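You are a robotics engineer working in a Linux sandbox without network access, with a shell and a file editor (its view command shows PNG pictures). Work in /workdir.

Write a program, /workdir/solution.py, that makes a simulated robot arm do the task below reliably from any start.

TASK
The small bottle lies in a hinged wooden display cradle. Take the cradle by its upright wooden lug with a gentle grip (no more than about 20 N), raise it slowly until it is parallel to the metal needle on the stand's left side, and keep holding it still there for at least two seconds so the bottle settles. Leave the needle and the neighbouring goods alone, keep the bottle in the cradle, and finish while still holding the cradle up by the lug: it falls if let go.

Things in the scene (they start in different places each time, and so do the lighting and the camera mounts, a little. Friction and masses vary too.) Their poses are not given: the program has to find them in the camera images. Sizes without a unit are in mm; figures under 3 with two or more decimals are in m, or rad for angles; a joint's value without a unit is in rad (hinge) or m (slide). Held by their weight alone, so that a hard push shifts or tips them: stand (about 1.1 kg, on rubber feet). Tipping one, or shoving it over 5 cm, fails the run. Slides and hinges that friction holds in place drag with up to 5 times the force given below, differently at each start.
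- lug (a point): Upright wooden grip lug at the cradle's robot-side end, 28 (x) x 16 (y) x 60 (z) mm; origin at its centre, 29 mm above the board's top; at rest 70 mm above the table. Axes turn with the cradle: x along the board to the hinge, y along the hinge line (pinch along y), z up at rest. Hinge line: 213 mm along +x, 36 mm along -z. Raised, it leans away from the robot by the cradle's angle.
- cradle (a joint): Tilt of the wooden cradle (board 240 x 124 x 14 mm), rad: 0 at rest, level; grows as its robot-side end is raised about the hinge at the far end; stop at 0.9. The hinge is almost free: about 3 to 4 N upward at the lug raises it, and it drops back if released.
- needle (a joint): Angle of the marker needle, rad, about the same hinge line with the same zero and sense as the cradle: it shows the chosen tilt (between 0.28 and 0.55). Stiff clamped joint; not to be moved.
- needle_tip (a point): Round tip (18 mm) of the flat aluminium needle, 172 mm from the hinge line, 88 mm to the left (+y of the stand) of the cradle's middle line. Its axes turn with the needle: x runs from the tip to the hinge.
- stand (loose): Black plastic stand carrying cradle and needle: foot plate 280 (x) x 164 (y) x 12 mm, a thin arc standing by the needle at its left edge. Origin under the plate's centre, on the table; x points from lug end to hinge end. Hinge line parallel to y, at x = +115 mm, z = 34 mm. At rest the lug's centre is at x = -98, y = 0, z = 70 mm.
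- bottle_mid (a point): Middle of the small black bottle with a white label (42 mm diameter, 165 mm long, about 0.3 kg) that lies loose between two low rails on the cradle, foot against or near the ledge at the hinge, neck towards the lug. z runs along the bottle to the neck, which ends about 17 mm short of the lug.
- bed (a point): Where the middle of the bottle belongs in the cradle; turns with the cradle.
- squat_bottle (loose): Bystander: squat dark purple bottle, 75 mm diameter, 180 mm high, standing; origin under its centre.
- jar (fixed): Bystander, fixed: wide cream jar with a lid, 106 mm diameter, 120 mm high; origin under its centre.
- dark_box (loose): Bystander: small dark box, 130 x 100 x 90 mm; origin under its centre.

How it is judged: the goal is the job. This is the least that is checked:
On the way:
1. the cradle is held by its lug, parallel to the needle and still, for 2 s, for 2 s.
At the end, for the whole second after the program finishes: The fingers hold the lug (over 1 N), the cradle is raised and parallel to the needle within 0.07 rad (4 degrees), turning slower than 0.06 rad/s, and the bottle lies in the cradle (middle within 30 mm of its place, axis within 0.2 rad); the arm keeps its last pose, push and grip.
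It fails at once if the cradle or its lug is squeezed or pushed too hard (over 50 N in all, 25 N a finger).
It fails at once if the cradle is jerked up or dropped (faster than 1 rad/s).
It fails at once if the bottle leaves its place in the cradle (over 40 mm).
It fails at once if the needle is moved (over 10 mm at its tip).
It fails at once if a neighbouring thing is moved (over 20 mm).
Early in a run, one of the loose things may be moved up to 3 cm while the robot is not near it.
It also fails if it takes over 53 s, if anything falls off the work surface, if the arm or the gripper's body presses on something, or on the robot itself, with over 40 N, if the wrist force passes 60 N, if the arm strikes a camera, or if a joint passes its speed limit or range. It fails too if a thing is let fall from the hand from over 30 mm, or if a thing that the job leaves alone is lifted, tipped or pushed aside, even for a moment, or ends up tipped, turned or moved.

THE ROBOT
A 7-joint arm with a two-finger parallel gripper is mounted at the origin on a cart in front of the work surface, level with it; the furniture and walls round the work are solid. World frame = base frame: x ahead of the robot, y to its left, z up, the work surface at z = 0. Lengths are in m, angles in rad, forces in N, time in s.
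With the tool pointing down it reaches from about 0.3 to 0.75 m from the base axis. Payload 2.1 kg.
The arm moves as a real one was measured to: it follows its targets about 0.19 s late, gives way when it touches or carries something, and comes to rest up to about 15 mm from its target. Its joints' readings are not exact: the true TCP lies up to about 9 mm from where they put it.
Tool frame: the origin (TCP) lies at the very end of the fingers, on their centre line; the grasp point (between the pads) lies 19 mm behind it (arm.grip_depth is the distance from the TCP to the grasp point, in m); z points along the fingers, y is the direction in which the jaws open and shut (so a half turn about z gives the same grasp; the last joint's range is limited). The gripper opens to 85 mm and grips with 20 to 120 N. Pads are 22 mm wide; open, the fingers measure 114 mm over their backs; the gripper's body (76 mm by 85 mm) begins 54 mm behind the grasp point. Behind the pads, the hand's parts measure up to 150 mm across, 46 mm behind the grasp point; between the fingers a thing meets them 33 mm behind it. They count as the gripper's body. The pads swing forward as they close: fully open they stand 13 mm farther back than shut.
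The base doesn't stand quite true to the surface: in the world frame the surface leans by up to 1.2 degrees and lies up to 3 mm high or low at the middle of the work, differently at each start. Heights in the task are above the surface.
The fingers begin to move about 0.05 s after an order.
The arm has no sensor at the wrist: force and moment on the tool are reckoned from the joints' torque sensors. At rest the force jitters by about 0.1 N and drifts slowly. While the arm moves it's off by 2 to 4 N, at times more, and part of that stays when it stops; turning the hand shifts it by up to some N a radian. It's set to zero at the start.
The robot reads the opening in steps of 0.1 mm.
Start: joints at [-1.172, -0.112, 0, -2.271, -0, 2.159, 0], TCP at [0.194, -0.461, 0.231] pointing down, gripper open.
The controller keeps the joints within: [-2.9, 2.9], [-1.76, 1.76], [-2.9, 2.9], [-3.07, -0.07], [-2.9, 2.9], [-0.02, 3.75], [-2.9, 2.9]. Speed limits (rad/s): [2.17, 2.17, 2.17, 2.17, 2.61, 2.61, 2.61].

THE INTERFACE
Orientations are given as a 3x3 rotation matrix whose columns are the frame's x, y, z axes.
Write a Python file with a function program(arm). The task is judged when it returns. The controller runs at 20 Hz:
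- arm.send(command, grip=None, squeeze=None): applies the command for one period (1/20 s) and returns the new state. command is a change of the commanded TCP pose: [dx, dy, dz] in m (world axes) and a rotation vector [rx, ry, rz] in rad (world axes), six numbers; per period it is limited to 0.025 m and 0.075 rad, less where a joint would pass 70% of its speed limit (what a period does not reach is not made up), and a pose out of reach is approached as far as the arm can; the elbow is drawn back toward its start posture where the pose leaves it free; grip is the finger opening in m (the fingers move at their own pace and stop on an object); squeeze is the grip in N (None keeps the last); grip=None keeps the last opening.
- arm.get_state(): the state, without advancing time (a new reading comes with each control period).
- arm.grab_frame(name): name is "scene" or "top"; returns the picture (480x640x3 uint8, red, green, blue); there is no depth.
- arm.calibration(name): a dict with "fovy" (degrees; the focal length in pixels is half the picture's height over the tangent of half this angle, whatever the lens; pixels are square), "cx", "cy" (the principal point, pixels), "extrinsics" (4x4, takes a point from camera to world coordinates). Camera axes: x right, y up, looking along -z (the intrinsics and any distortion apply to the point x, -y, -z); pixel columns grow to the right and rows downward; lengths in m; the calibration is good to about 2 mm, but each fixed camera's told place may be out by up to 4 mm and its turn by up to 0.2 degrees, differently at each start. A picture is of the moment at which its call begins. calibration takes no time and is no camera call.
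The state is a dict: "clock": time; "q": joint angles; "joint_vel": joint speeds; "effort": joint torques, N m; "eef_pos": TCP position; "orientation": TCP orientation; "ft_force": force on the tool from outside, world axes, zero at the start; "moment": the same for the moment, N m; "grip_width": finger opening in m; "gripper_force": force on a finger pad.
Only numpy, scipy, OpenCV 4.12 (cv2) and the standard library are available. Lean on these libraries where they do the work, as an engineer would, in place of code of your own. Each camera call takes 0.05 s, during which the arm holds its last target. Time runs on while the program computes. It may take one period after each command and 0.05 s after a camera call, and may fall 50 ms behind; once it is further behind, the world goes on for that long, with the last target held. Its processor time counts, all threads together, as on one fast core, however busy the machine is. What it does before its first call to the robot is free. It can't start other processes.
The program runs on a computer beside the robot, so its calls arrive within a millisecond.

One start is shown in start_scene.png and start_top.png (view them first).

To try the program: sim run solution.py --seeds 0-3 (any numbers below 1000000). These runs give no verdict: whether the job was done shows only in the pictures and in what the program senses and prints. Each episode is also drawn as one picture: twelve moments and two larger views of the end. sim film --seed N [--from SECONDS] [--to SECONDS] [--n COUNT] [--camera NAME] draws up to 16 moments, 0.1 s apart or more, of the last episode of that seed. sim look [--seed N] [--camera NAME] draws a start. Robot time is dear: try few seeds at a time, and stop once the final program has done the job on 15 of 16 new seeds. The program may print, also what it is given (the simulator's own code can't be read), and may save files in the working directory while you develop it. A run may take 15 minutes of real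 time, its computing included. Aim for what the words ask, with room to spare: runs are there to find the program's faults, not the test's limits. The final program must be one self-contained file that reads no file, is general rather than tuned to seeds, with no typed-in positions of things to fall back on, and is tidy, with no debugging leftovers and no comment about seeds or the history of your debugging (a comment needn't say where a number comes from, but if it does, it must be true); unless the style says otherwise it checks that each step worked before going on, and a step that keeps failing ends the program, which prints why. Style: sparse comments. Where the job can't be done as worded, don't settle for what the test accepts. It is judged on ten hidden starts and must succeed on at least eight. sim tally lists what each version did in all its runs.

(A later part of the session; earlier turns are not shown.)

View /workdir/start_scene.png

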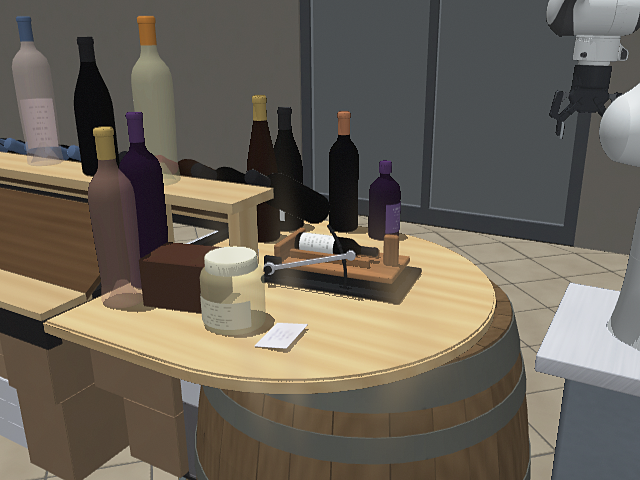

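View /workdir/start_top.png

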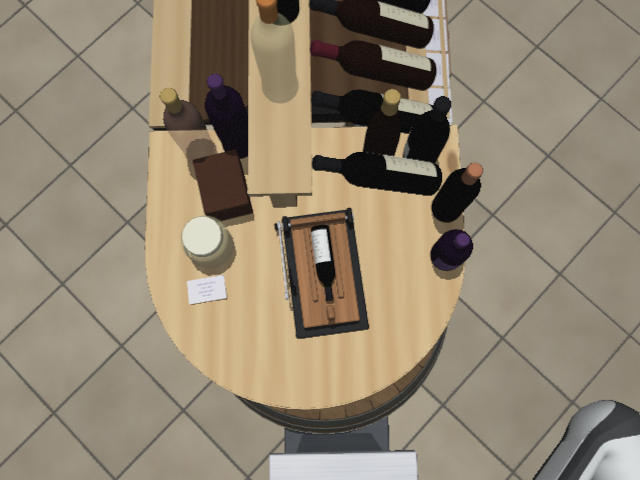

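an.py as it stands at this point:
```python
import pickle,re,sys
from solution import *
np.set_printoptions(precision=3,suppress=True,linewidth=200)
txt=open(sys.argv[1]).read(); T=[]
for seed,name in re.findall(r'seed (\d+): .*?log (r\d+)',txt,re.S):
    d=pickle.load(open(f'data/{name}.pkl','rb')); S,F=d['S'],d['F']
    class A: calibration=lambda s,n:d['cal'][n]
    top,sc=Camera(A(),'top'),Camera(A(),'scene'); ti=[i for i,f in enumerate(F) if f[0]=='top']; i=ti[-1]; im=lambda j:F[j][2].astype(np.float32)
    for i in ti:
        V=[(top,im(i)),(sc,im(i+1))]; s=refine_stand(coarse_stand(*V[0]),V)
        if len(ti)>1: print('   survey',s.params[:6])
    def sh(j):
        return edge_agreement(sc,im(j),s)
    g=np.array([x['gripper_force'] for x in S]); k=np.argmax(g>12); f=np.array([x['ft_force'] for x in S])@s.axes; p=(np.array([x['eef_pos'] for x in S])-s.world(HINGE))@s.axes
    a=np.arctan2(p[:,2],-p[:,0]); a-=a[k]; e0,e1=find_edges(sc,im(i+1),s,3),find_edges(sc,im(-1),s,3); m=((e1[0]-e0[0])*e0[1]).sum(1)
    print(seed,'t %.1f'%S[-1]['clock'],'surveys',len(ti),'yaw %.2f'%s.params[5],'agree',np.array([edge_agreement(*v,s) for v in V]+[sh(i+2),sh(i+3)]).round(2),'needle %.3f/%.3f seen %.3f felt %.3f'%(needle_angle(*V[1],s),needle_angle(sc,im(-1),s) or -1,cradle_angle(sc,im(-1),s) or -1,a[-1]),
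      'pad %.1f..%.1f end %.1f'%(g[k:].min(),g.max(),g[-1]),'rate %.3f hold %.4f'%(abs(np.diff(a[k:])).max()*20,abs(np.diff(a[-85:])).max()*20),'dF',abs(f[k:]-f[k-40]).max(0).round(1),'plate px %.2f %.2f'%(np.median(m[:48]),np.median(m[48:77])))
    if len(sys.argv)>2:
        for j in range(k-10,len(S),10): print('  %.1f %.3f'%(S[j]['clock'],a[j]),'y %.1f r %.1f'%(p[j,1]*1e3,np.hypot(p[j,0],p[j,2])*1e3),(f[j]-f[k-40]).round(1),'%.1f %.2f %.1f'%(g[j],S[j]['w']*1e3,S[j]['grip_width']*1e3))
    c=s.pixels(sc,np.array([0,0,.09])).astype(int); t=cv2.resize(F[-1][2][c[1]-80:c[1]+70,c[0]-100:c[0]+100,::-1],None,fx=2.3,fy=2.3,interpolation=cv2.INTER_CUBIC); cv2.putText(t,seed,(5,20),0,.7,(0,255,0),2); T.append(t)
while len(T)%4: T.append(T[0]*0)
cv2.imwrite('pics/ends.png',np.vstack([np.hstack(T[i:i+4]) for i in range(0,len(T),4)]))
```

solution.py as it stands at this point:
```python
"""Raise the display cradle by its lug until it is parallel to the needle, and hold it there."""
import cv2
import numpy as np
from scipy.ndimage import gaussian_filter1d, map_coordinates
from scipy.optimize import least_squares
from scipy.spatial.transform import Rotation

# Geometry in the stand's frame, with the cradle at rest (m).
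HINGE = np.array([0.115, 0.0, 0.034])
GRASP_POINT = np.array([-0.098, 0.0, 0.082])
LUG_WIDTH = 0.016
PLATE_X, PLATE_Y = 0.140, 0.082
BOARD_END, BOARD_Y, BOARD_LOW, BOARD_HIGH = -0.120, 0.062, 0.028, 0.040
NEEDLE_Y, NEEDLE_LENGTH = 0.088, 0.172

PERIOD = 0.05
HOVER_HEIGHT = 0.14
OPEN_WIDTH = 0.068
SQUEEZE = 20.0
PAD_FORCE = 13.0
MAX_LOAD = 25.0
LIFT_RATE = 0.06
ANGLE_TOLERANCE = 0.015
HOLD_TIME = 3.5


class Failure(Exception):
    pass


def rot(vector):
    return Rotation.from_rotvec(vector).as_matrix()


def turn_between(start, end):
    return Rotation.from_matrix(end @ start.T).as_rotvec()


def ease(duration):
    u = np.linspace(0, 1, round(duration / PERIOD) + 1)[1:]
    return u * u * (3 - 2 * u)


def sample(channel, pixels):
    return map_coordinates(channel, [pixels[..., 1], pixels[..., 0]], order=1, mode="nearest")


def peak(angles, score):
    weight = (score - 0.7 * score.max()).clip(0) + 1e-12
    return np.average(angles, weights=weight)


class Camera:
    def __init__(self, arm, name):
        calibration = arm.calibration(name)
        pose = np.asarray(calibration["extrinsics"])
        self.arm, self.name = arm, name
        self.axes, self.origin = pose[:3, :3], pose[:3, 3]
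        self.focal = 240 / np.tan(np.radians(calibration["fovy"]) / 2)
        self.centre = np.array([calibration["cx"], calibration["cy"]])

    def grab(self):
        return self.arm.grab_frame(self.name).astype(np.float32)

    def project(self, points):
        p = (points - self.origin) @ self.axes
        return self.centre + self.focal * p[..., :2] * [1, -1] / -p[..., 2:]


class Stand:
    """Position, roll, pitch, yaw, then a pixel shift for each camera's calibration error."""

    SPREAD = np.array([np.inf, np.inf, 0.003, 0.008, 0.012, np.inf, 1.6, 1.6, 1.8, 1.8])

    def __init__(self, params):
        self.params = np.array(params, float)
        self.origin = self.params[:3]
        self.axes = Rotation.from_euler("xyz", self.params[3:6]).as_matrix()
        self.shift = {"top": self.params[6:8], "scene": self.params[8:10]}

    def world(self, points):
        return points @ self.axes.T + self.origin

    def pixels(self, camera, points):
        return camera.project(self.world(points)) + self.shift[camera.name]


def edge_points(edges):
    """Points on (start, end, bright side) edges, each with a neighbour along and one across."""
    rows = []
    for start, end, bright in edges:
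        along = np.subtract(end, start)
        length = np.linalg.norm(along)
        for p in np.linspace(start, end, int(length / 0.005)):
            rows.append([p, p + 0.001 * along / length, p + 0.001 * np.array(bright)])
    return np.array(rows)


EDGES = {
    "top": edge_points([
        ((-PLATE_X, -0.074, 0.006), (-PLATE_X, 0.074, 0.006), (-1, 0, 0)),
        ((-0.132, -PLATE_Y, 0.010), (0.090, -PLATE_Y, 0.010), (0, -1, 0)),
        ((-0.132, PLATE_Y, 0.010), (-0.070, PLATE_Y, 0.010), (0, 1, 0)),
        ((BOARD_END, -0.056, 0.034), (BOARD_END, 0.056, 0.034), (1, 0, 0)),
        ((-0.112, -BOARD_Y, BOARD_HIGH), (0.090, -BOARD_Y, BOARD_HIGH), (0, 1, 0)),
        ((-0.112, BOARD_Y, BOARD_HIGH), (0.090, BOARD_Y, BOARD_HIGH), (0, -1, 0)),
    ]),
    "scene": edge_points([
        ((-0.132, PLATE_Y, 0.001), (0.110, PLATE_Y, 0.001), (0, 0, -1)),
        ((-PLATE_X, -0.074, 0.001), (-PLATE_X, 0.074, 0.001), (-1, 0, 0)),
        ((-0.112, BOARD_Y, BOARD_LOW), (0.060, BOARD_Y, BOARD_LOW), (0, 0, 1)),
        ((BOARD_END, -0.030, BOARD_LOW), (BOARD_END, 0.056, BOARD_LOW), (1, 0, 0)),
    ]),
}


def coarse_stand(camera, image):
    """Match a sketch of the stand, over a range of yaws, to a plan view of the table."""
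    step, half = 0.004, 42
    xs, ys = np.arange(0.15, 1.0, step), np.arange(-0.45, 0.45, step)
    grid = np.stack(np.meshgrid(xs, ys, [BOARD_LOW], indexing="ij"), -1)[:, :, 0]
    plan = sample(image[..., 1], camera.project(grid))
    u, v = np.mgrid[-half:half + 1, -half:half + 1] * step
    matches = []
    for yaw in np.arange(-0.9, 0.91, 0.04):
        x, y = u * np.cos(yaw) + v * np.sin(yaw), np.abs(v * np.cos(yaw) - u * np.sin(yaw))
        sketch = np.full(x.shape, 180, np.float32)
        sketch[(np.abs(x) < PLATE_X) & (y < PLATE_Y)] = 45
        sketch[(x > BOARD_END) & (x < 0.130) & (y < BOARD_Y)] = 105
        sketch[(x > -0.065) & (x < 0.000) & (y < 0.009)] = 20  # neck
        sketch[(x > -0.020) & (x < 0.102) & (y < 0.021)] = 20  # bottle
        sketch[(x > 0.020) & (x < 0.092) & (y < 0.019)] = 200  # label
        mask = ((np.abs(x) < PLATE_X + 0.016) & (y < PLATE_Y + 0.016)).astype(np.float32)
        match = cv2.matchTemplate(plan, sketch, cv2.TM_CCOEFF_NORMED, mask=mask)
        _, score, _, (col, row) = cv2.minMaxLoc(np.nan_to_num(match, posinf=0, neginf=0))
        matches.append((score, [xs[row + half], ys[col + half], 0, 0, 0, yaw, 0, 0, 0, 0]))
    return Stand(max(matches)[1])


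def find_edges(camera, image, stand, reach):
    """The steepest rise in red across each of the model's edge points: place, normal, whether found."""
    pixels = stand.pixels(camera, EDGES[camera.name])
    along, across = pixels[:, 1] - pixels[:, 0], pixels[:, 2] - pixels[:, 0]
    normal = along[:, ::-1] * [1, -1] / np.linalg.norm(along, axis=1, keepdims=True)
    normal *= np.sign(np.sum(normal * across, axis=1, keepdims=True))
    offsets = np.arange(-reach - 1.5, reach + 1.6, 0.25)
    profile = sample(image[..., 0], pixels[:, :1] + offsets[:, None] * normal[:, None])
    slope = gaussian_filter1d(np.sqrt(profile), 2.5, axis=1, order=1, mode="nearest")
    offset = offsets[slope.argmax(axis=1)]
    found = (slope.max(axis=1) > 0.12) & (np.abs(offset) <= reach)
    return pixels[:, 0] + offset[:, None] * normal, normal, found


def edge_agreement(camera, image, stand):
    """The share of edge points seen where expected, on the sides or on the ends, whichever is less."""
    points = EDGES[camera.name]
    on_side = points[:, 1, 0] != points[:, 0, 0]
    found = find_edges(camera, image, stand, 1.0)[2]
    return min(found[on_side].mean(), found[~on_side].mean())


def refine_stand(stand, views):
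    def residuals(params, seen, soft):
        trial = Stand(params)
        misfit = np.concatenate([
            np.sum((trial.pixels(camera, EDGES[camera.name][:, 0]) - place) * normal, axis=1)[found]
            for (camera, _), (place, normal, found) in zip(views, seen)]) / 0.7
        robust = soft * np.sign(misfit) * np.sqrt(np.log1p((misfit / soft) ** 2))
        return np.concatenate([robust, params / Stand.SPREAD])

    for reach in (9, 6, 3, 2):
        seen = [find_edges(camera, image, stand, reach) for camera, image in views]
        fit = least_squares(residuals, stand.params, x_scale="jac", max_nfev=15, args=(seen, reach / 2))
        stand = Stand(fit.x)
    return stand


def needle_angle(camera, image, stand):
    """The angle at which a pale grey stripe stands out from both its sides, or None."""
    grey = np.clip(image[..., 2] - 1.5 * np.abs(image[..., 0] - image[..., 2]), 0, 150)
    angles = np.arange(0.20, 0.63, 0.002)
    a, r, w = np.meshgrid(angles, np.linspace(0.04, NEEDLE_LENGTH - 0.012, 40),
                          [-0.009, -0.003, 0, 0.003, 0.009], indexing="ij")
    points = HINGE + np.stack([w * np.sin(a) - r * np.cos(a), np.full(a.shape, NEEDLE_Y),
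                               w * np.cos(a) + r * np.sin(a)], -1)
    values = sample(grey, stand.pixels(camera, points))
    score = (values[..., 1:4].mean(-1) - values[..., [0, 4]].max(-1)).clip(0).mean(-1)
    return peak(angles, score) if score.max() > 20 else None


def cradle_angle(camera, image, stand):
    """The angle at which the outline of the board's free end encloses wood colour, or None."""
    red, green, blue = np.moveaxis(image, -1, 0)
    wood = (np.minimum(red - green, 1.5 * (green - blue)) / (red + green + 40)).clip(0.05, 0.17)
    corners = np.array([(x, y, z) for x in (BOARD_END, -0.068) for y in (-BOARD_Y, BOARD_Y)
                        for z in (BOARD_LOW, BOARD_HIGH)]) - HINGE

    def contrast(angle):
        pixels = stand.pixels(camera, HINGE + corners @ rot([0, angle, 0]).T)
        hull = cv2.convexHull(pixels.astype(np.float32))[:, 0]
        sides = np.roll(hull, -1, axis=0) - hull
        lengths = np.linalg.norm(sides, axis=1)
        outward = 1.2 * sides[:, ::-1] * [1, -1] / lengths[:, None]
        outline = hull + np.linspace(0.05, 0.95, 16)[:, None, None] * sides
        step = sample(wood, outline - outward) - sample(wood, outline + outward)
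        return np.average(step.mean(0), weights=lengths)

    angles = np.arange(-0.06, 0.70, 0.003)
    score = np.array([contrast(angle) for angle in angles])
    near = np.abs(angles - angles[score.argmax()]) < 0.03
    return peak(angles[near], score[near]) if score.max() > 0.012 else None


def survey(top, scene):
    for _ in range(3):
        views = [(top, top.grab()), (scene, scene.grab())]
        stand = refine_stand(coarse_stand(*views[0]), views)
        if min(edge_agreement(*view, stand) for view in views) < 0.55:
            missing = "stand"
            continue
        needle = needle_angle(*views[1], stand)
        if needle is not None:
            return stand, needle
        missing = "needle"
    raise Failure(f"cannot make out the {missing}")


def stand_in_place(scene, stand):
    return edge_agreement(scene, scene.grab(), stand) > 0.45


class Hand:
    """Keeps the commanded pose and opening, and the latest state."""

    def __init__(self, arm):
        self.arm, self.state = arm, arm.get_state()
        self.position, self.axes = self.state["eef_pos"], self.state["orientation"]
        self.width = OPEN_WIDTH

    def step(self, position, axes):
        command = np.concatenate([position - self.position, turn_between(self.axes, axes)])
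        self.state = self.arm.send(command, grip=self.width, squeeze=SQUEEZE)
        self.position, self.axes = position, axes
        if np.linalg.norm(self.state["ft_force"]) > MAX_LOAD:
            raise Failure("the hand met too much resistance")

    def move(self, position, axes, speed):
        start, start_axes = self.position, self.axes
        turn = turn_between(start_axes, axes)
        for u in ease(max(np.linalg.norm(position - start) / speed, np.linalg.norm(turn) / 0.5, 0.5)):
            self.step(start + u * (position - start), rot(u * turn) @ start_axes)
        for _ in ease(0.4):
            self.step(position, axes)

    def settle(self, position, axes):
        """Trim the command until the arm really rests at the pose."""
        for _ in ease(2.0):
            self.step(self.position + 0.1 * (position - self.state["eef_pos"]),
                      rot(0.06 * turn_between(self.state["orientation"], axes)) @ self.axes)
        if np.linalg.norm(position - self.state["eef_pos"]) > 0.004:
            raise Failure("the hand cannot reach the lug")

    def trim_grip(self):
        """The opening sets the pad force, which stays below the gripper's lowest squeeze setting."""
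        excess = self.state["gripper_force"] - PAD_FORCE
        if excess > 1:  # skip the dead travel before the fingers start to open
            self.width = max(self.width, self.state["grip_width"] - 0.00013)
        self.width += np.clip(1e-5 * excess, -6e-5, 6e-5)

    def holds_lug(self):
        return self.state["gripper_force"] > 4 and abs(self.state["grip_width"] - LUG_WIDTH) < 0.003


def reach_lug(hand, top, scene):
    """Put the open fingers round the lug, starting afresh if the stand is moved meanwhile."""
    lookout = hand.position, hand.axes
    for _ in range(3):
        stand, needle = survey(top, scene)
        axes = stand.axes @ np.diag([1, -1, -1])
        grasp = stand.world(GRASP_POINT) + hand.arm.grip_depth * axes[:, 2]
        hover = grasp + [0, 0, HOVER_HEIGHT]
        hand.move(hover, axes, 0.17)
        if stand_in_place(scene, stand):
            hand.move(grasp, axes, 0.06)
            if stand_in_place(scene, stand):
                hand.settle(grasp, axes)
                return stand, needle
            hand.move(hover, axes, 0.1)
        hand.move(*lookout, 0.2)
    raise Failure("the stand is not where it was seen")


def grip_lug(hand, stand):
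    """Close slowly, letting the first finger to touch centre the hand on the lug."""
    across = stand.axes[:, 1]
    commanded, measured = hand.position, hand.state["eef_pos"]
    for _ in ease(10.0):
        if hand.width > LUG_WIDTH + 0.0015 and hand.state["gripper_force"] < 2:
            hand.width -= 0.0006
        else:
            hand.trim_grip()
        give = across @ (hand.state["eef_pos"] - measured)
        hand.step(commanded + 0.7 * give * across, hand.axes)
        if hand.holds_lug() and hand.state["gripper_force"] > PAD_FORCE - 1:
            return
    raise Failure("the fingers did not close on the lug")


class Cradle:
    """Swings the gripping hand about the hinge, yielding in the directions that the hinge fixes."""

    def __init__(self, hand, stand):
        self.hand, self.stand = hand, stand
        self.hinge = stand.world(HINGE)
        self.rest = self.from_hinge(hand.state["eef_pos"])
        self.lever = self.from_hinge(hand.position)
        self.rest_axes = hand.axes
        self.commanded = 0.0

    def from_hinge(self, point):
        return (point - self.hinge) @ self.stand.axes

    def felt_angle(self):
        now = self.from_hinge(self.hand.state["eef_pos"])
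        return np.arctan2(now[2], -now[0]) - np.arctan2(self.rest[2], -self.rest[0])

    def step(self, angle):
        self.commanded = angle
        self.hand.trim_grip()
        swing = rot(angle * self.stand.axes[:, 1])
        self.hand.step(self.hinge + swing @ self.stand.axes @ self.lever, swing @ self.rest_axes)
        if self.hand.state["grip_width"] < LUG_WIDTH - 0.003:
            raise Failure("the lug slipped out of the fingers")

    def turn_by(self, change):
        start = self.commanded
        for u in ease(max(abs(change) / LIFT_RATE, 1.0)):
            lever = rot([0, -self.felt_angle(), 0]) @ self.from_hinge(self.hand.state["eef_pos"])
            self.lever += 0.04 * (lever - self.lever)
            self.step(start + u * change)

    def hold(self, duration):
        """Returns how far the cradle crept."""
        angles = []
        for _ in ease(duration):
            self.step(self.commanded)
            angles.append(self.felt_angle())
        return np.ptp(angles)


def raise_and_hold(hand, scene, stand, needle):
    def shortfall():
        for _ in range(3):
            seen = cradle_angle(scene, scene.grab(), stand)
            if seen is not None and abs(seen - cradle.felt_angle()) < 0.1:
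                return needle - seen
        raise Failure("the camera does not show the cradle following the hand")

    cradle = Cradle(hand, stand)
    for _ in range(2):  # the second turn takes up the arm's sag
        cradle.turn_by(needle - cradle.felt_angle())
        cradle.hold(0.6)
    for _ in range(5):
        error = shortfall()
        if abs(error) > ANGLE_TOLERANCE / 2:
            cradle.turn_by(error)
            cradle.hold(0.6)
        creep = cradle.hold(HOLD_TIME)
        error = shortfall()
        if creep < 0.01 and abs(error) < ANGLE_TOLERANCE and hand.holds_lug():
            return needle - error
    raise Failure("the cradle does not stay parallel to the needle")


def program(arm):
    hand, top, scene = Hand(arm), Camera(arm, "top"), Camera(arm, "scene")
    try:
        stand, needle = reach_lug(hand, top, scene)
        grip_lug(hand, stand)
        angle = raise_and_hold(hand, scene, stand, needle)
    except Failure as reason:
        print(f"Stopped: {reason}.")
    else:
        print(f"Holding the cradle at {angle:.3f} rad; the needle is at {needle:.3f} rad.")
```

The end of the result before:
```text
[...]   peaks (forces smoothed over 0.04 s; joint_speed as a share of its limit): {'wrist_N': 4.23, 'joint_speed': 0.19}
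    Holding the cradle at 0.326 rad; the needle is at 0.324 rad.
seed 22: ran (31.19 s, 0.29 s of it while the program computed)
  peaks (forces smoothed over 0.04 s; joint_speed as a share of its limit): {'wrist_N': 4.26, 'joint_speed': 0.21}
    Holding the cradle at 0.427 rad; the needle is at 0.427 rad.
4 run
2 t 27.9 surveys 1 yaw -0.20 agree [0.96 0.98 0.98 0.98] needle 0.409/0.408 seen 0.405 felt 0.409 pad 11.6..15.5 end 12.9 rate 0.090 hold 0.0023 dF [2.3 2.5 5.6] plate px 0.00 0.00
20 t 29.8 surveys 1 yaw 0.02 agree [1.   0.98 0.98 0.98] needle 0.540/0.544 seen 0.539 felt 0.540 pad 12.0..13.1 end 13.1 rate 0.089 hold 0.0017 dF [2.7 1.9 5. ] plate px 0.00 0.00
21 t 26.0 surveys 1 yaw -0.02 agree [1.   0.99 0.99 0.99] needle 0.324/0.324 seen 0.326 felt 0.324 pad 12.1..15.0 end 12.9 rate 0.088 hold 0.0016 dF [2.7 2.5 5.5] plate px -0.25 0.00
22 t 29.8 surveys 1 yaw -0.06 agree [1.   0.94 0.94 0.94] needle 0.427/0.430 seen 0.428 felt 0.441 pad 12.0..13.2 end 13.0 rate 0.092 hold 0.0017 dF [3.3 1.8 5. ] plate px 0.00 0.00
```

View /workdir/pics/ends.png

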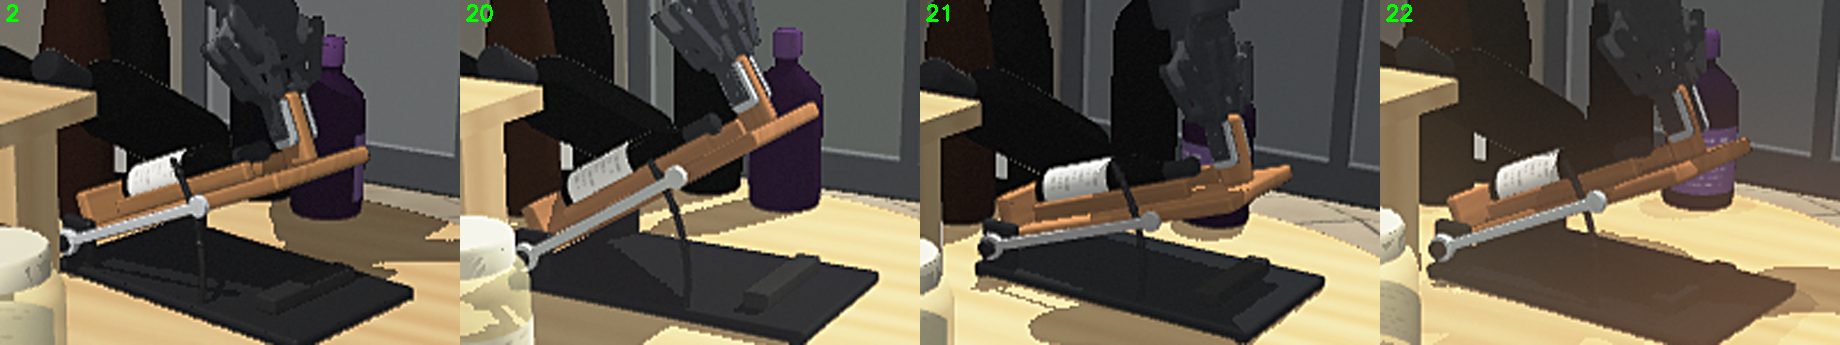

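```bash
cd /workdir; python3 - <<'E'
s=open('solution.py').read()
s=s.replace("stand) > 0.45","stand) > MIN_AGREEMENT").replace("views) < 0.55","views) < MIN_AGREEMENT").replace("PERIOD = 0.05\n","MIN_AGREEMENT = 0.6\nPERIOD = 0.05\n")
open('solution.py','w').write(s)
open('stress.py','w').write(s+'''
GRASP_POINT=GRASP_POINT+[0.007,0.006,0.004]
_survey=survey; _n=[]
def survey(top,scene):
    s,n=_survey(top,scene); _n.append(1)
    return (Stand(s.params+np.r_[-.012,.02,[0]*8]) if len(_n)==1 else s),n
'''+open('tail.py').read())
a=open('an.py').read()
a=a.replace("txt=open","import solution; SC=[]; _p=solution.peak; solution.peak=lambda a,s:(SC.append(s.max()),_p(a,s))[1]\ntxt=open").replace("np.median(m[48:77])))","np.median(m[48:77])),'scores %.0f %.3f'%(SC[-3],SC[-1]))")
open('an.py','w').write(a)
E
python3 an.py o2.txt | sed 's/ t .*scores//'; sim run stress.py --seeds 5,21 > o3.txt; grep -v -e drawn -e log -e printed o3.txt; python3 an.py o3.txt
```

View /workdir/pics/ends.png

```text
2 86 0.062
20 65 0.061
21 79 0.058
22 67 0.063
seed 5: ran (34.17 s, 0.57 s of it while the program computed)
  peaks (forces smoothed over 0.04 s; joint_speed as a share of its limit): {'wrist_N': 3.7, 'joint_speed': 0.19}
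    Holding the cradle at 0.291 rad; the needle is at 0.284 rad.
seed 21: ran (34.49 s, 0.59 s of it while the program computed)
  peaks (forces smoothed over 0.04 s; joint_speed as a share of its limit): {'wrist_N': 4.12, 'joint_speed': 0.19}
    Holding the cradle at 0.326 rad; the needle is at 0.323 rad.
2 run
   survey [ 0.597 -0.037 -0.004  0.015  0.001  0.256]
   survey [ 0.597 -0.037 -0.004  0.015  0.     0.256]
5 t 32.8 surveys 2 yaw 0.26 agree [1.   0.87 0.93 0.93] needle 0.284/0.282 seen 0.291 felt 0.285 pad 11.9..14.3 end 12.9 rate 0.088 hold 0.0030 dF [2.6 4.2 5.6] plate px 0.00 0.00 scores 107 0.056
   survey [ 0.569 -0.043  0.002  0.001  0.018 -0.021]
   survey [ 0.569 -0.043  0.002  0.001  0.018 -0.021]
21 t 33.1 surveys 2 yaw -0.02 agree [1.   0.99 0.99 0.99] needle 0.323/0.324 seen 0.326 felt 0.323 pad 12.1..14.5 end 12.9 rate 0.087 hold 0.0018 dF [3.4 1.7 7.1] plate px -0.25 0.00 scores 79 0.058
```

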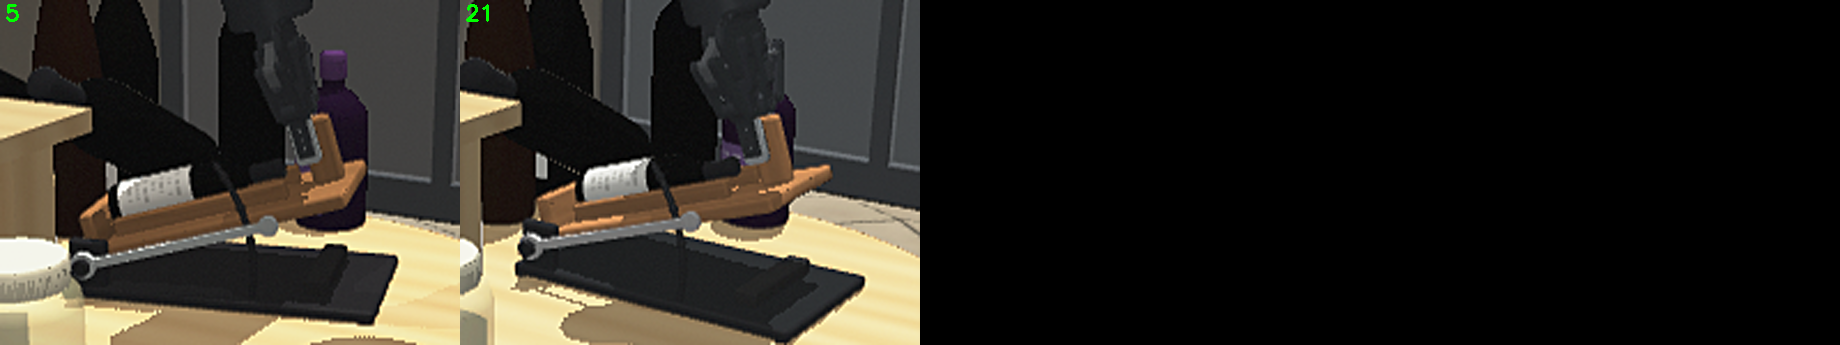

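```bash
cd /workdir; cat solution.py tail.py > logged.py; sim run logged.py --seeds 100-107 > o4.txt; grep -v -e drawn -e log -e printed o4.txt; python3 an.py o4.txt
```

View /workdir/pics/ends.png

```text
seed 100: ran (27.59 s, 0.29 s of it while the program computed)
  peaks (forces smoothed over 0.04 s; joint_speed as a share of its limit): {'wrist_N': 4.47, 'joint_speed': 0.2}
    Holding the cradle at 0.324 rad; the needle is at 0.321 rad.
seed 101: ran (32.43 s, 0.28 s of it while the program computed)
  peaks (forces smoothed over 0.04 s; joint_speed as a share of its limit): {'wrist_N': 4.48, 'joint_speed': 0.2}
    Holding the cradle at 0.543 rad; the needle is at 0.533 rad.
seed 102: ran (28.93 s, 0.28 s of it while the program computed)
  peaks (forces smoothed over 0.04 s; joint_speed as a share of its limit): {'wrist_N': 4.3, 'joint_speed': 0.19}
    Holding the cradle at 0.408 rad; the needle is at 0.406 rad.
seed 103: ran (29.58 s, 0.28 s of it while the program computed)
  peaks (forces smoothed over 0.04 s; joint_speed as a share of its limit): {'wrist_N': 4.16, 'joint_speed': 0.2}
    Holding the cradle at 0.446 rad; the needle is at 0.446 rad.
seed 104: ran (30.57 s, 0.27 s of it while the program computed)
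  peaks (forces smoothed over 0.04 s; joint_speed as a share of its limit): {'wrist_N': 4.02, 'joint_speed': 0.19}
    Holding the cradle at 0.501 rad; the needle is at 0.501 rad.
seed 105: ran (30.18 s, 0.28 s of it while the program computed)
  peaks (forces smoothed over 0.04 s; joint_speed as a share of its limit): {'wrist_N': 4.48, 'joint_speed': 0.19}
    Holding the cradle at 0.462 rad; the needle is at 0.461 rad.
seed 106: ran (29.72 s, 0.28 s of it while the program computed)
  peaks (forces smoothed over 0.04 s; joint_speed as a share of its limit): {'wrist_N': 4.33, 'joint_speed': 0.19}
    Holding the cradle at 0.449 rad; the needle is at 0.448 rad.
seed 107: ran (29.22 s, 0.28 s of it while the program computed)
  peaks (forces smoothed over 0.04 s; joint_speed as a share of its limit): {'wrist_N': 4.22, 'joint_speed': 0.19}
    Holding the cradle at 0.436 rad; the needle is at 0.428 rad.
8 run
100 t 26.2 surveys 1 yaw 0.21 agree [0.98 1.   0.98 1.  ] needle 0.321/0.321 seen 0.324 felt 0.321 pad 11.9..14.2 end 12.9 rate 0.088 hold 0.0018 dF [3.3 2.7 4.8] plate px 0.00 -0.25 scores 101 0.056
101 t 31.1 surveys 1 yaw 0.14 agree [1.   0.99 1.   1.  ] needle 0.533/0.534 seen 0.543 felt 0.533 pad 11.7..15.1 end 12.9 rate 0.090 hold 0.0016 dF [3.3 2.8 4.8] plate px -0.25 0.00 scores 44 0.056
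102 t 27.6 surveys 1 yaw 0.05 agree [0.98 0.99 0.99 0.99] needle 0.406/0.410 seen 0.408 felt 0.406 pad 12.0..14.4 end 12.9 rate 0.089 hold 0.0022 dF [3.  3.6 6. ] plate px 0.00 -0.25 scores 69 0.049
103 t 28.2 surveys 1 yaw 0.25 agree [0.99 0.89 0.98 0.98] needle 0.446/0.448 seen 0.446 felt 0.446 pad 11.6..14.9 end 12.8 rate 0.088 hold 0.0015 dF [2.8 2.3 4.7] plate px 0.00 0.00 scores 68 0.053
104 t 29.2 surveys 1 yaw 0.00 agree [1.   0.99 0.99 0.99] needle 0.501/0.503 seen 0.501 felt 0.502 pad 12.2..14.2 end 12.9 rate 0.090 hold 0.0020 dF [3.  2.5 5.1] plate px -0.25 0.00 scores 59 0.066
105 t 28.8 surveys 1 yaw -0.20 agree [1.   0.96 0.96 0.96] needle 0.461/0.462 seen 0.462 felt 0.461 pad 12.1..13.0 end 13.0 rate 0.090 hold 0.0017 dF [1.9 2.2 4.4] plate px 0.00 0.00 scores 64 0.043
106 t 28.4 surveys 1 yaw 0.21 agree [0.99 0.98 0.98 0.98] needle 0.448/0.455 seen 0.449 felt 0.449 pad 11.8..14.3 end 12.9 rate 0.089 hold 0.0020 dF [3.3 2.3 5.2] plate px 0.00 0.00 scores 67 0.060
107 t 27.9 surveys 1 yaw 0.27 agree [1.   0.98 0.98 0.98] needle 0.428/0.430 seen 0.436 felt 0.428 pad 11.6..14.1 end 12.8 rate 0.088 hold 0.0017 dF [2.5 2.7 6.3] plate px 0.00 0.00 scores 80 0.062
```

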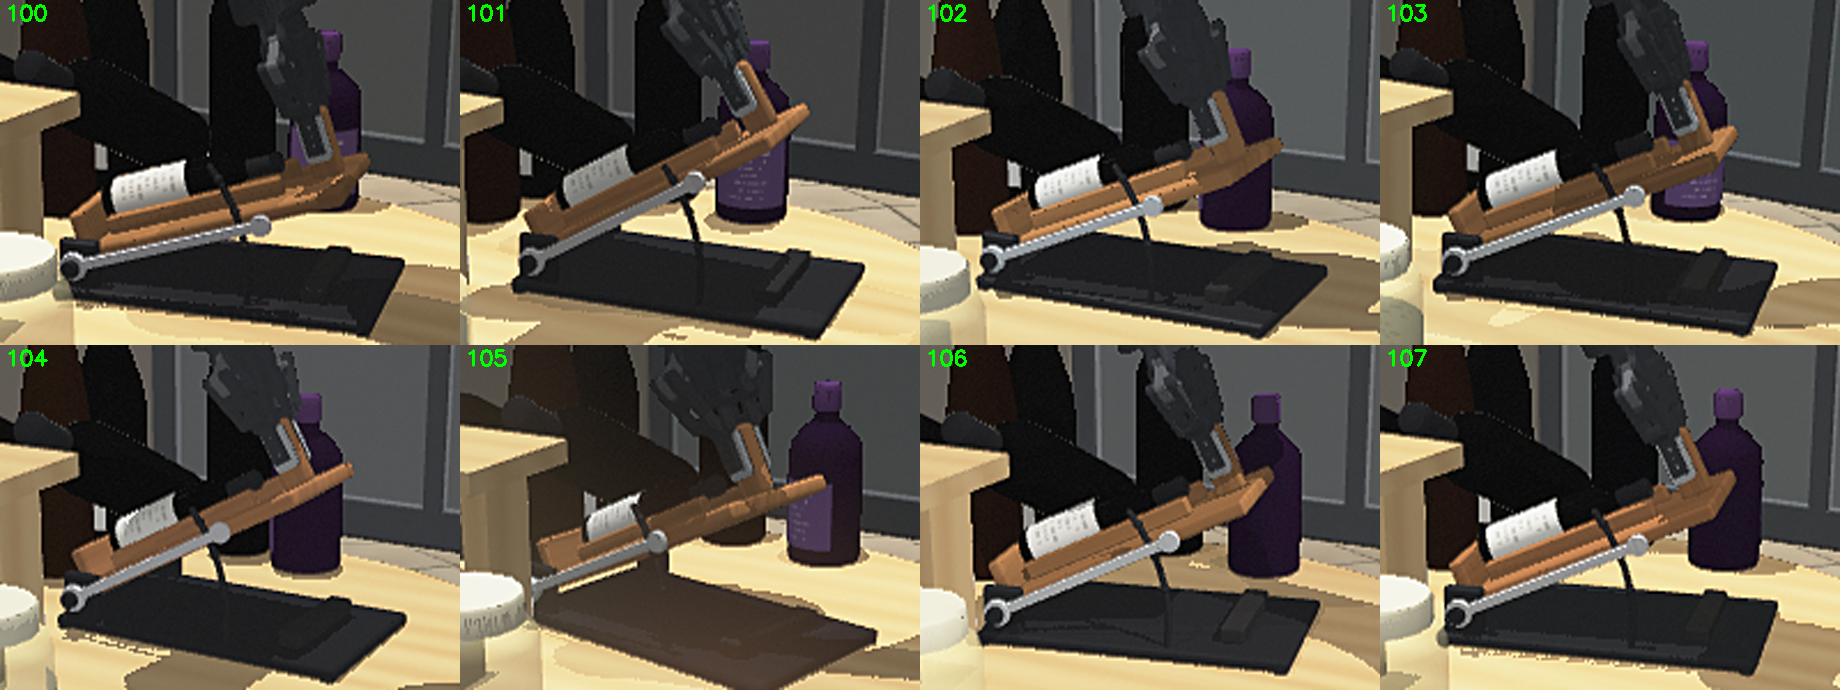

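```bash
cd /workdir; sim run logged.py --seeds 108-115 > o5.txt; grep -v -e log -e printed o5.txt; python3 an.py o5.txt
cat > df.py <<'E'
import pickle,re,cv2,numpy as np
T=[]
for seed,name in re.findall(r'seed (\d+): .*?log (r\d+)',open('o4.txt').read()+open('o5.txt').read(),re.S):
    F=pickle.load(open(f'data/{name}.pkl','rb'))['F']; t=np.clip(cv2.absdiff(F[1][2],F[-1][2]).astype(int)*3,0,255).astype('uint8')[60:380,50:490,::-1].copy(); cv2.putText(t,seed,(5,20),0,.7,(0,255,0),2); T.append(t)
cv2.imwrite('pics/diff.png',np.vstack([np.hstack(T[i:i+4]) for i in range(0,16,4)]))
E
python3 df.py; sim tally
```

View /workdir/pics/ends.png

View /workdir/pics/diff.png

```text
seed 108: ran (28.68 s, 0.28 s of it while the program computed)
  peaks (forces smoothed over 0.04 s; joint_speed as a share of its limit): {'wrist_N': 4.28, 'joint_speed': 0.22}
    Holding the cradle at 0.359 rad; the needle is at 0.360 rad.
seed 109: ran (30.84 s, 0.29 s of it while the program computed)
  peaks (forces smoothed over 0.04 s; joint_speed as a share of its limit): {'wrist_N': 4.09, 'joint_speed': 0.2}
    Holding the cradle at 0.503 rad; the needle is at 0.497 rad.
seed 110: ran (30.53 s, 0.28 s of it while the program computed)
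  peaks (forces smoothed over 0.04 s; joint_speed as a share of its limit): {'wrist_N': 4.47, 'joint_speed': 0.21}
    Holding the cradle at 0.402 rad; the needle is at 0.403 rad.
seed 111: ran (30.82 s, 0.28 s of it while the program computed)
  peaks (forces smoothed over 0.04 s; joint_speed as a share of its limit): {'wrist_N': 4.0, 'joint_speed': 0.2}
    Holding the cradle at 0.536 rad; the needle is at 0.535 rad.
seed 112: ran (27.21 s, 0.26 s of it while the program computed)
  peaks (forces smoothed over 0.04 s; joint_speed as a share of its limit): {'wrist_N': 4.64, 'joint_speed': 0.22}
    Holding the cradle at 0.281 rad; the needle is at 0.281 rad.
seed 113: ran (27.39 s, 0.29 s of it while the program computed)
  peaks (forces smoothed over 0.04 s; joint_speed as a share of its limit): {'wrist_N': 4.28, 'joint_speed': 0.19}
    Holding the cradle at 0.291 rad; the needle is at 0.285 rad.
seed 114: ran (30.61 s, 0.26 s of it while the program computed)
  peaks (forces smoothed over 0.04 s; joint_speed as a share of its limit): {'wrist_N': 4.44, 'joint_speed': 0.21}
    Holding the cradle at 0.477 rad; the needle is at 0.480 rad.
seed 115: ran (31.33 s, 0.28 s of it while the program computed)
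  peaks (forces smoothed over 0.04 s; joint_speed as a share of its limit): {'wrist_N': 4.07, 'joint_speed': 0.18}
    Holding the cradle at 0.517 rad; the needle is at 0.520 rad.
seed 108 drawn, picture: /workdir/pics/film_39_108.png
seed 109 drawn, picture: /workdir/pics/film_39_109.png
seed 110 drawn, picture: /workdir/pics/film_39_110.png
seed 111 drawn, picture: /workdir/pics/film_39_111.png
seed 112 drawn, picture: /workdir/pics/film_39_112.png
seed 113 drawn, picture: /workdir/pics/film_39_113.png
seed 114 drawn, picture: /workdir/pics/film_39_114.png
seed 115 drawn, picture: /workdir/pics/film_39_115.png
8 run
108 t 27.3 surveys 1 yaw 0.18 agree [0.99 0.91 0.91 0.91] needle 0.360/0.364 seen 0.359 felt 0.360 pad 12.4..14.6 end 12.7 rate 0.094 hold 0.0014 dF [1.8 2.5 5.6] plate px 0.00 0.00 scores 110 0.037
109 t 29.5 surveys 1 yaw -0.12 agree [1.   0.89 0.96 0.96] needle 0.497/0.496 seen 0.503 felt 0.497 pad 11.9..15.1 end 13.0 rate 0.090 hold 0.0017 dF [2.7 2.5 6.1] plate px 0.00 0.00 scores 68 0.048
110 t 29.2 surveys 1 yaw 0.09 agree [1.   0.99 0.99 0.99] needle 0.403/0.411 seen 0.402 felt 0.411 pad 12.1..15.3 end 12.6 rate 0.099 hold 0.0019 dF [2.2 2.4 7.3] plate px 0.00 0.00 scores 73 0.065
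111 t 29.5 surveys 1 yaw 0.11 agree [1.   0.99 1.   1.  ] needle 0.535/0.537 seen 0.536 felt 0.536 pad 11.9..14.7 end 12.9 rate 0.090 hold 0.0018 dF [2.7 2.4 8.1] plate px 0.00 0.00 scores 64 0.061
112 t 25.9 surveys 1 yaw 0.28 agree [1.   0.95 0.95 0.95] needle 0.281/0.283 seen 0.281 felt 0.281 pad 12.1..15.2 end 12.9 rate 0.087 hold 0.0018 dF [2.1 3.5 5.7] plate px 0.00 0.00 scores 138 0.046
113 t 26.0 surveys 1 yaw -0.29 agree [1.   0.98 0.98 0.98] needle 0.285/0.286 seen 0.291 felt 0.285 pad 12.0..17.0 end 13.0 rate 0.091 hold 0.0016 dF [2.5 1.9 6.4] plate px 0.00 0.00 scores 114 0.054
114 t 29.3 surveys 1 yaw -0.17 agree [1.   0.98 0.98 0.98] needle 0.480/0.479 seen 0.477 felt 0.480 pad 11.8..14.6 end 13.1 rate 0.093 hold 0.0022 dF [2.8 1.8 5.7] plate px 0.00 0.00 scores 80 0.055
115 t 30.0 surveys 1 yaw -0.35 agree [1.   0.96 0.96 0.96] needle 0.520/0.508 seen 0.517 felt 0.521 pad 12.2..14.8 end 13.3 rate 0.091 hold 0.0015 dF [2.2 3.2 5.6] plate px 0.00 0.00 scores 105 0.040
version 1, cap.py: 8 runs, on seeds 0-7; peak wrist force 0 N, highest fall 0 mm, largest shift of a thing to be left alone 0 mm
version 2, e1.py: 1 runs, on seeds 0; peak wrist force 4 N, highest fall 0 mm, largest shift of a thing to be left alone 0 mm
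version 3, e2.py: 3 runs, on seeds 1,4,7; peak wrist force 6 N, highest fall 0 mm, largest shift of a thing to be left alone 0 mm
version 4, e3.py: 1 runs, on seeds 7; peak wrist force 4 N, highest fall 0 mm, largest shift of a thing to be left alone 0 mm
version 5, logged.py: 4 runs, on seeds 0,2,5,7; peak wrist force 4 N, highest fall 0 mm, largest shift of a thing to be left alone 0 mm
version 6, logged.py: 4 runs, on seeds 2,20-22; peak wrist force 4 N, highest fall 0 mm, largest shift of a thing to be left alone 0 mm
version 7, stress.py: 2 runs, on seeds 5,21; peak wrist force 4 N, highest fall 0 mm, largest shift of a thing to be left alone 0 mm
version 8, logged.py: 16 runs, on seeds 100-115; peak wrist force 5 N, highest fall 0 mm, largest shift of a thing to be left alone 0 mm
The program as it stands hasn't run.
```

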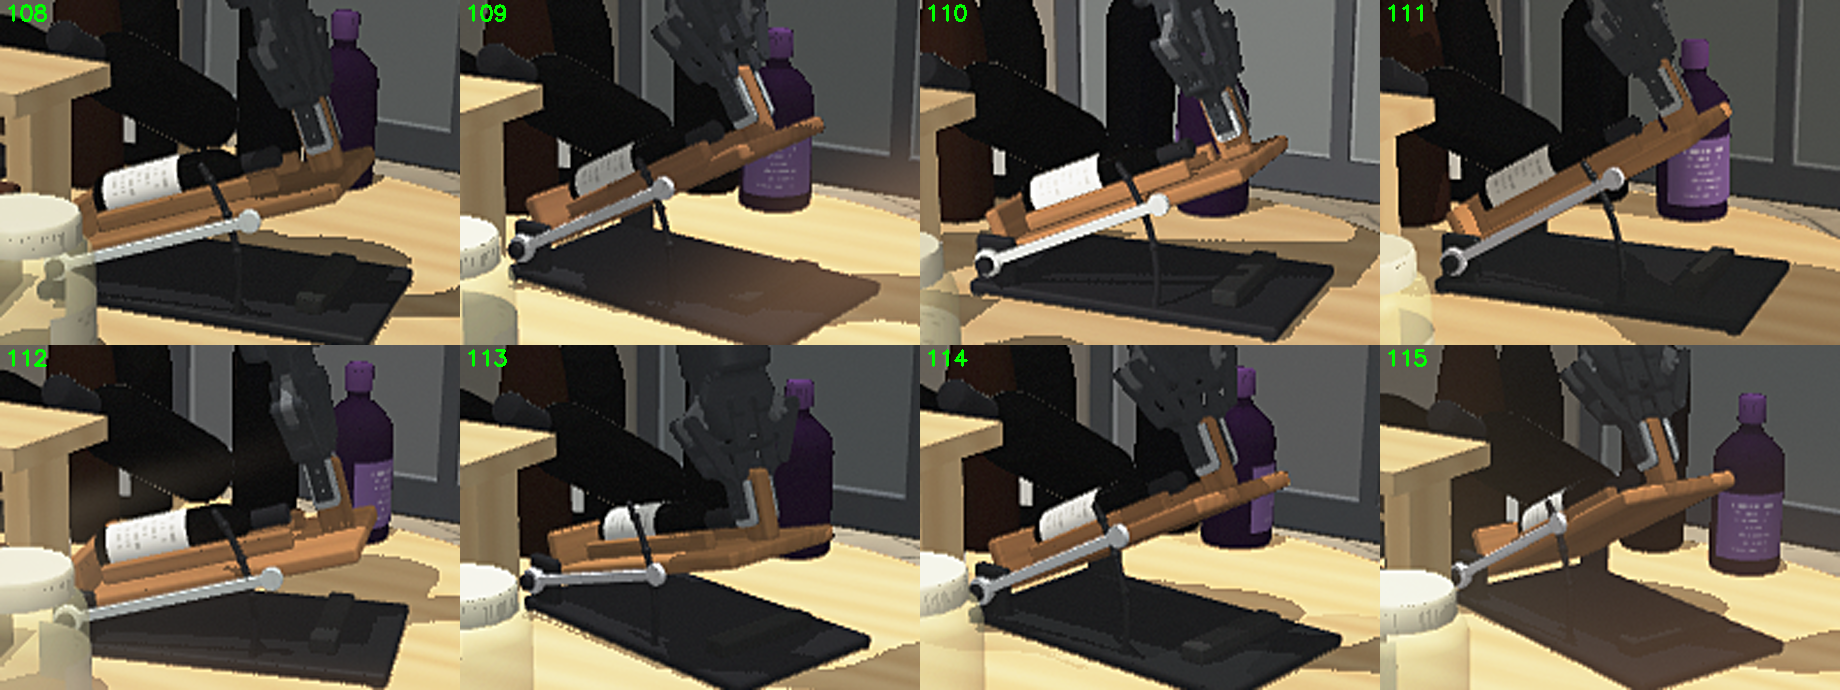

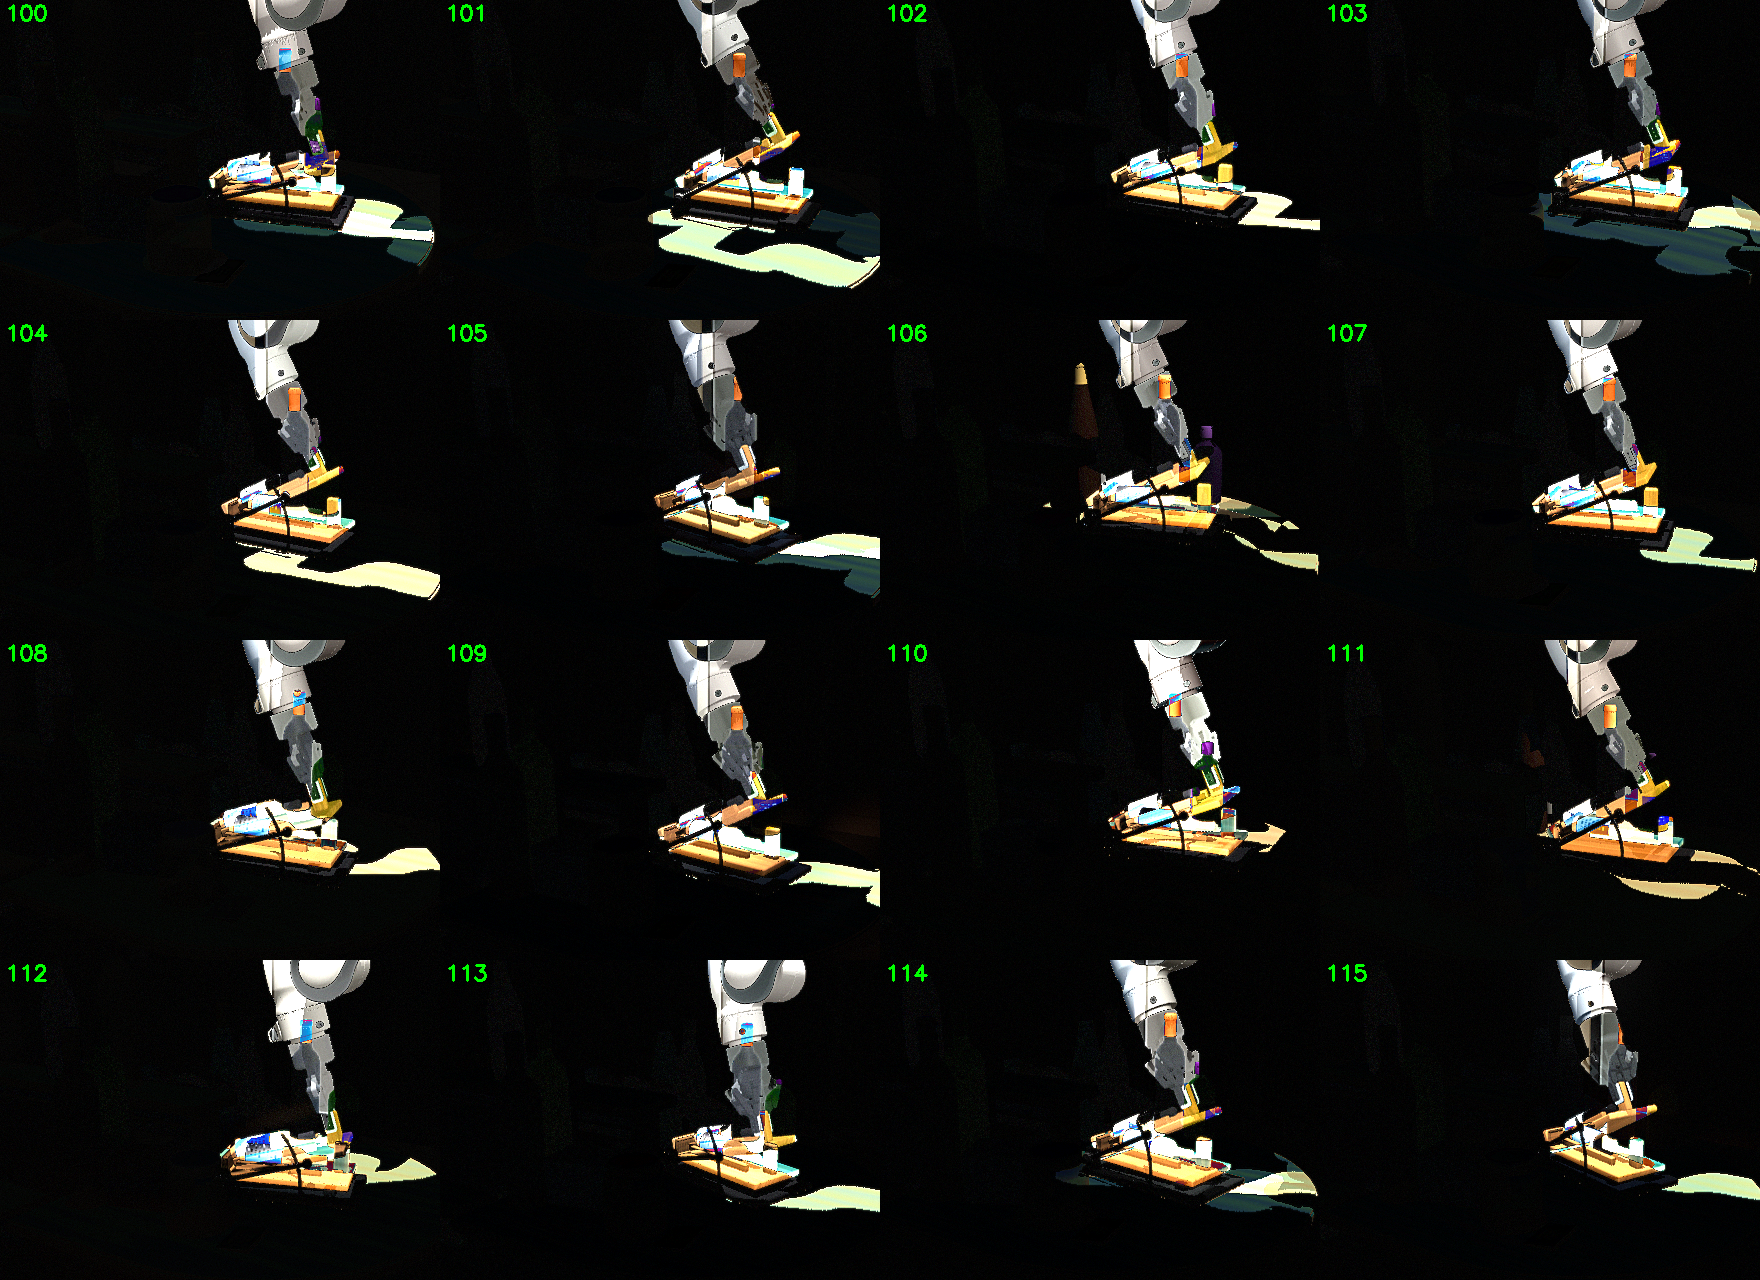

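```bash
cd /workdir; sim run solution.py --seeds 116 | tee o6.txt; cp $(grep -o '/workdir/pics/.*png' o6.txt) pics/last.png; sim tally | tail -2; mkdir -p dev; mv an.py cap.py df.py e?.py logged.py stress.py t.py t?.py tail.py v.py vis*.py o?.txt data dev/; ls
```

View /workdir/pics/last.png

```text
seed 116: ran (30.52 s, 0.28 s of it while the program computed)
  peaks (forces smoothed over 0.04 s; joint_speed as a share of its limit): {'wrist_N': 3.84, 'joint_speed': 0.22}
  printed:
    Holding the cradle at 0.529 rad; the needle is at 0.524 rad.
seed 116 drawn, picture: /workdir/pics/film_40_116.png
1 run
version 8, logged.py: 16 runs, on seeds 100-115; peak wrist force 5 N, highest fall 0 mm, largest shift of a thing to be left alone 0 mm
version 9, solution.py as it stands: 1 runs, on seeds 116; peak wrist force 4 N, highest fall 0 mm, largest shift of a thing to be left alone 0 mm
dev
pics
solution.py
start_scene.png
start_top.png
```

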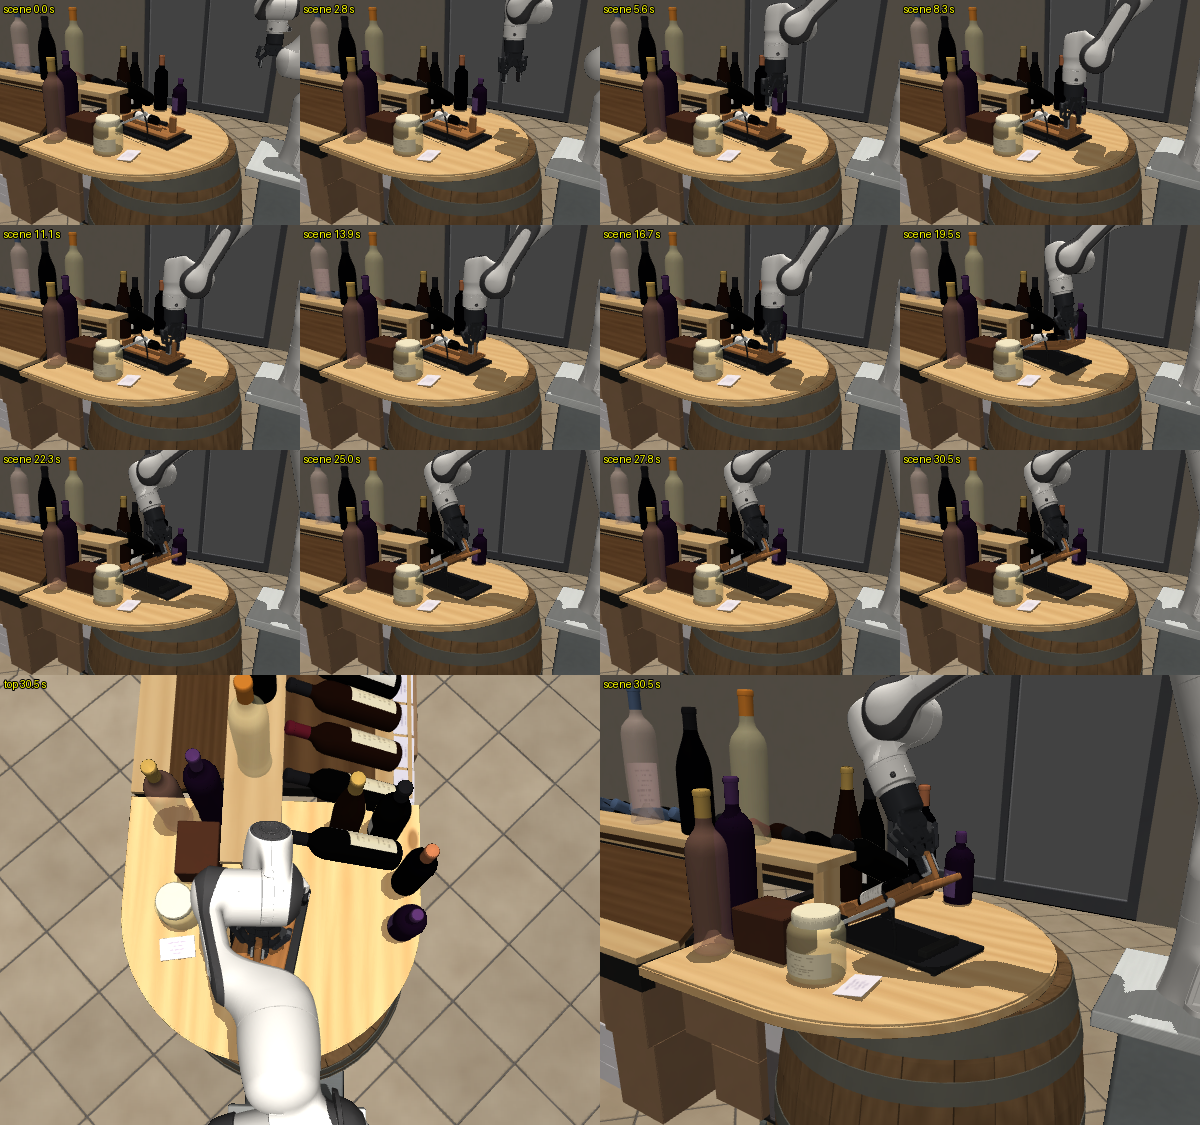

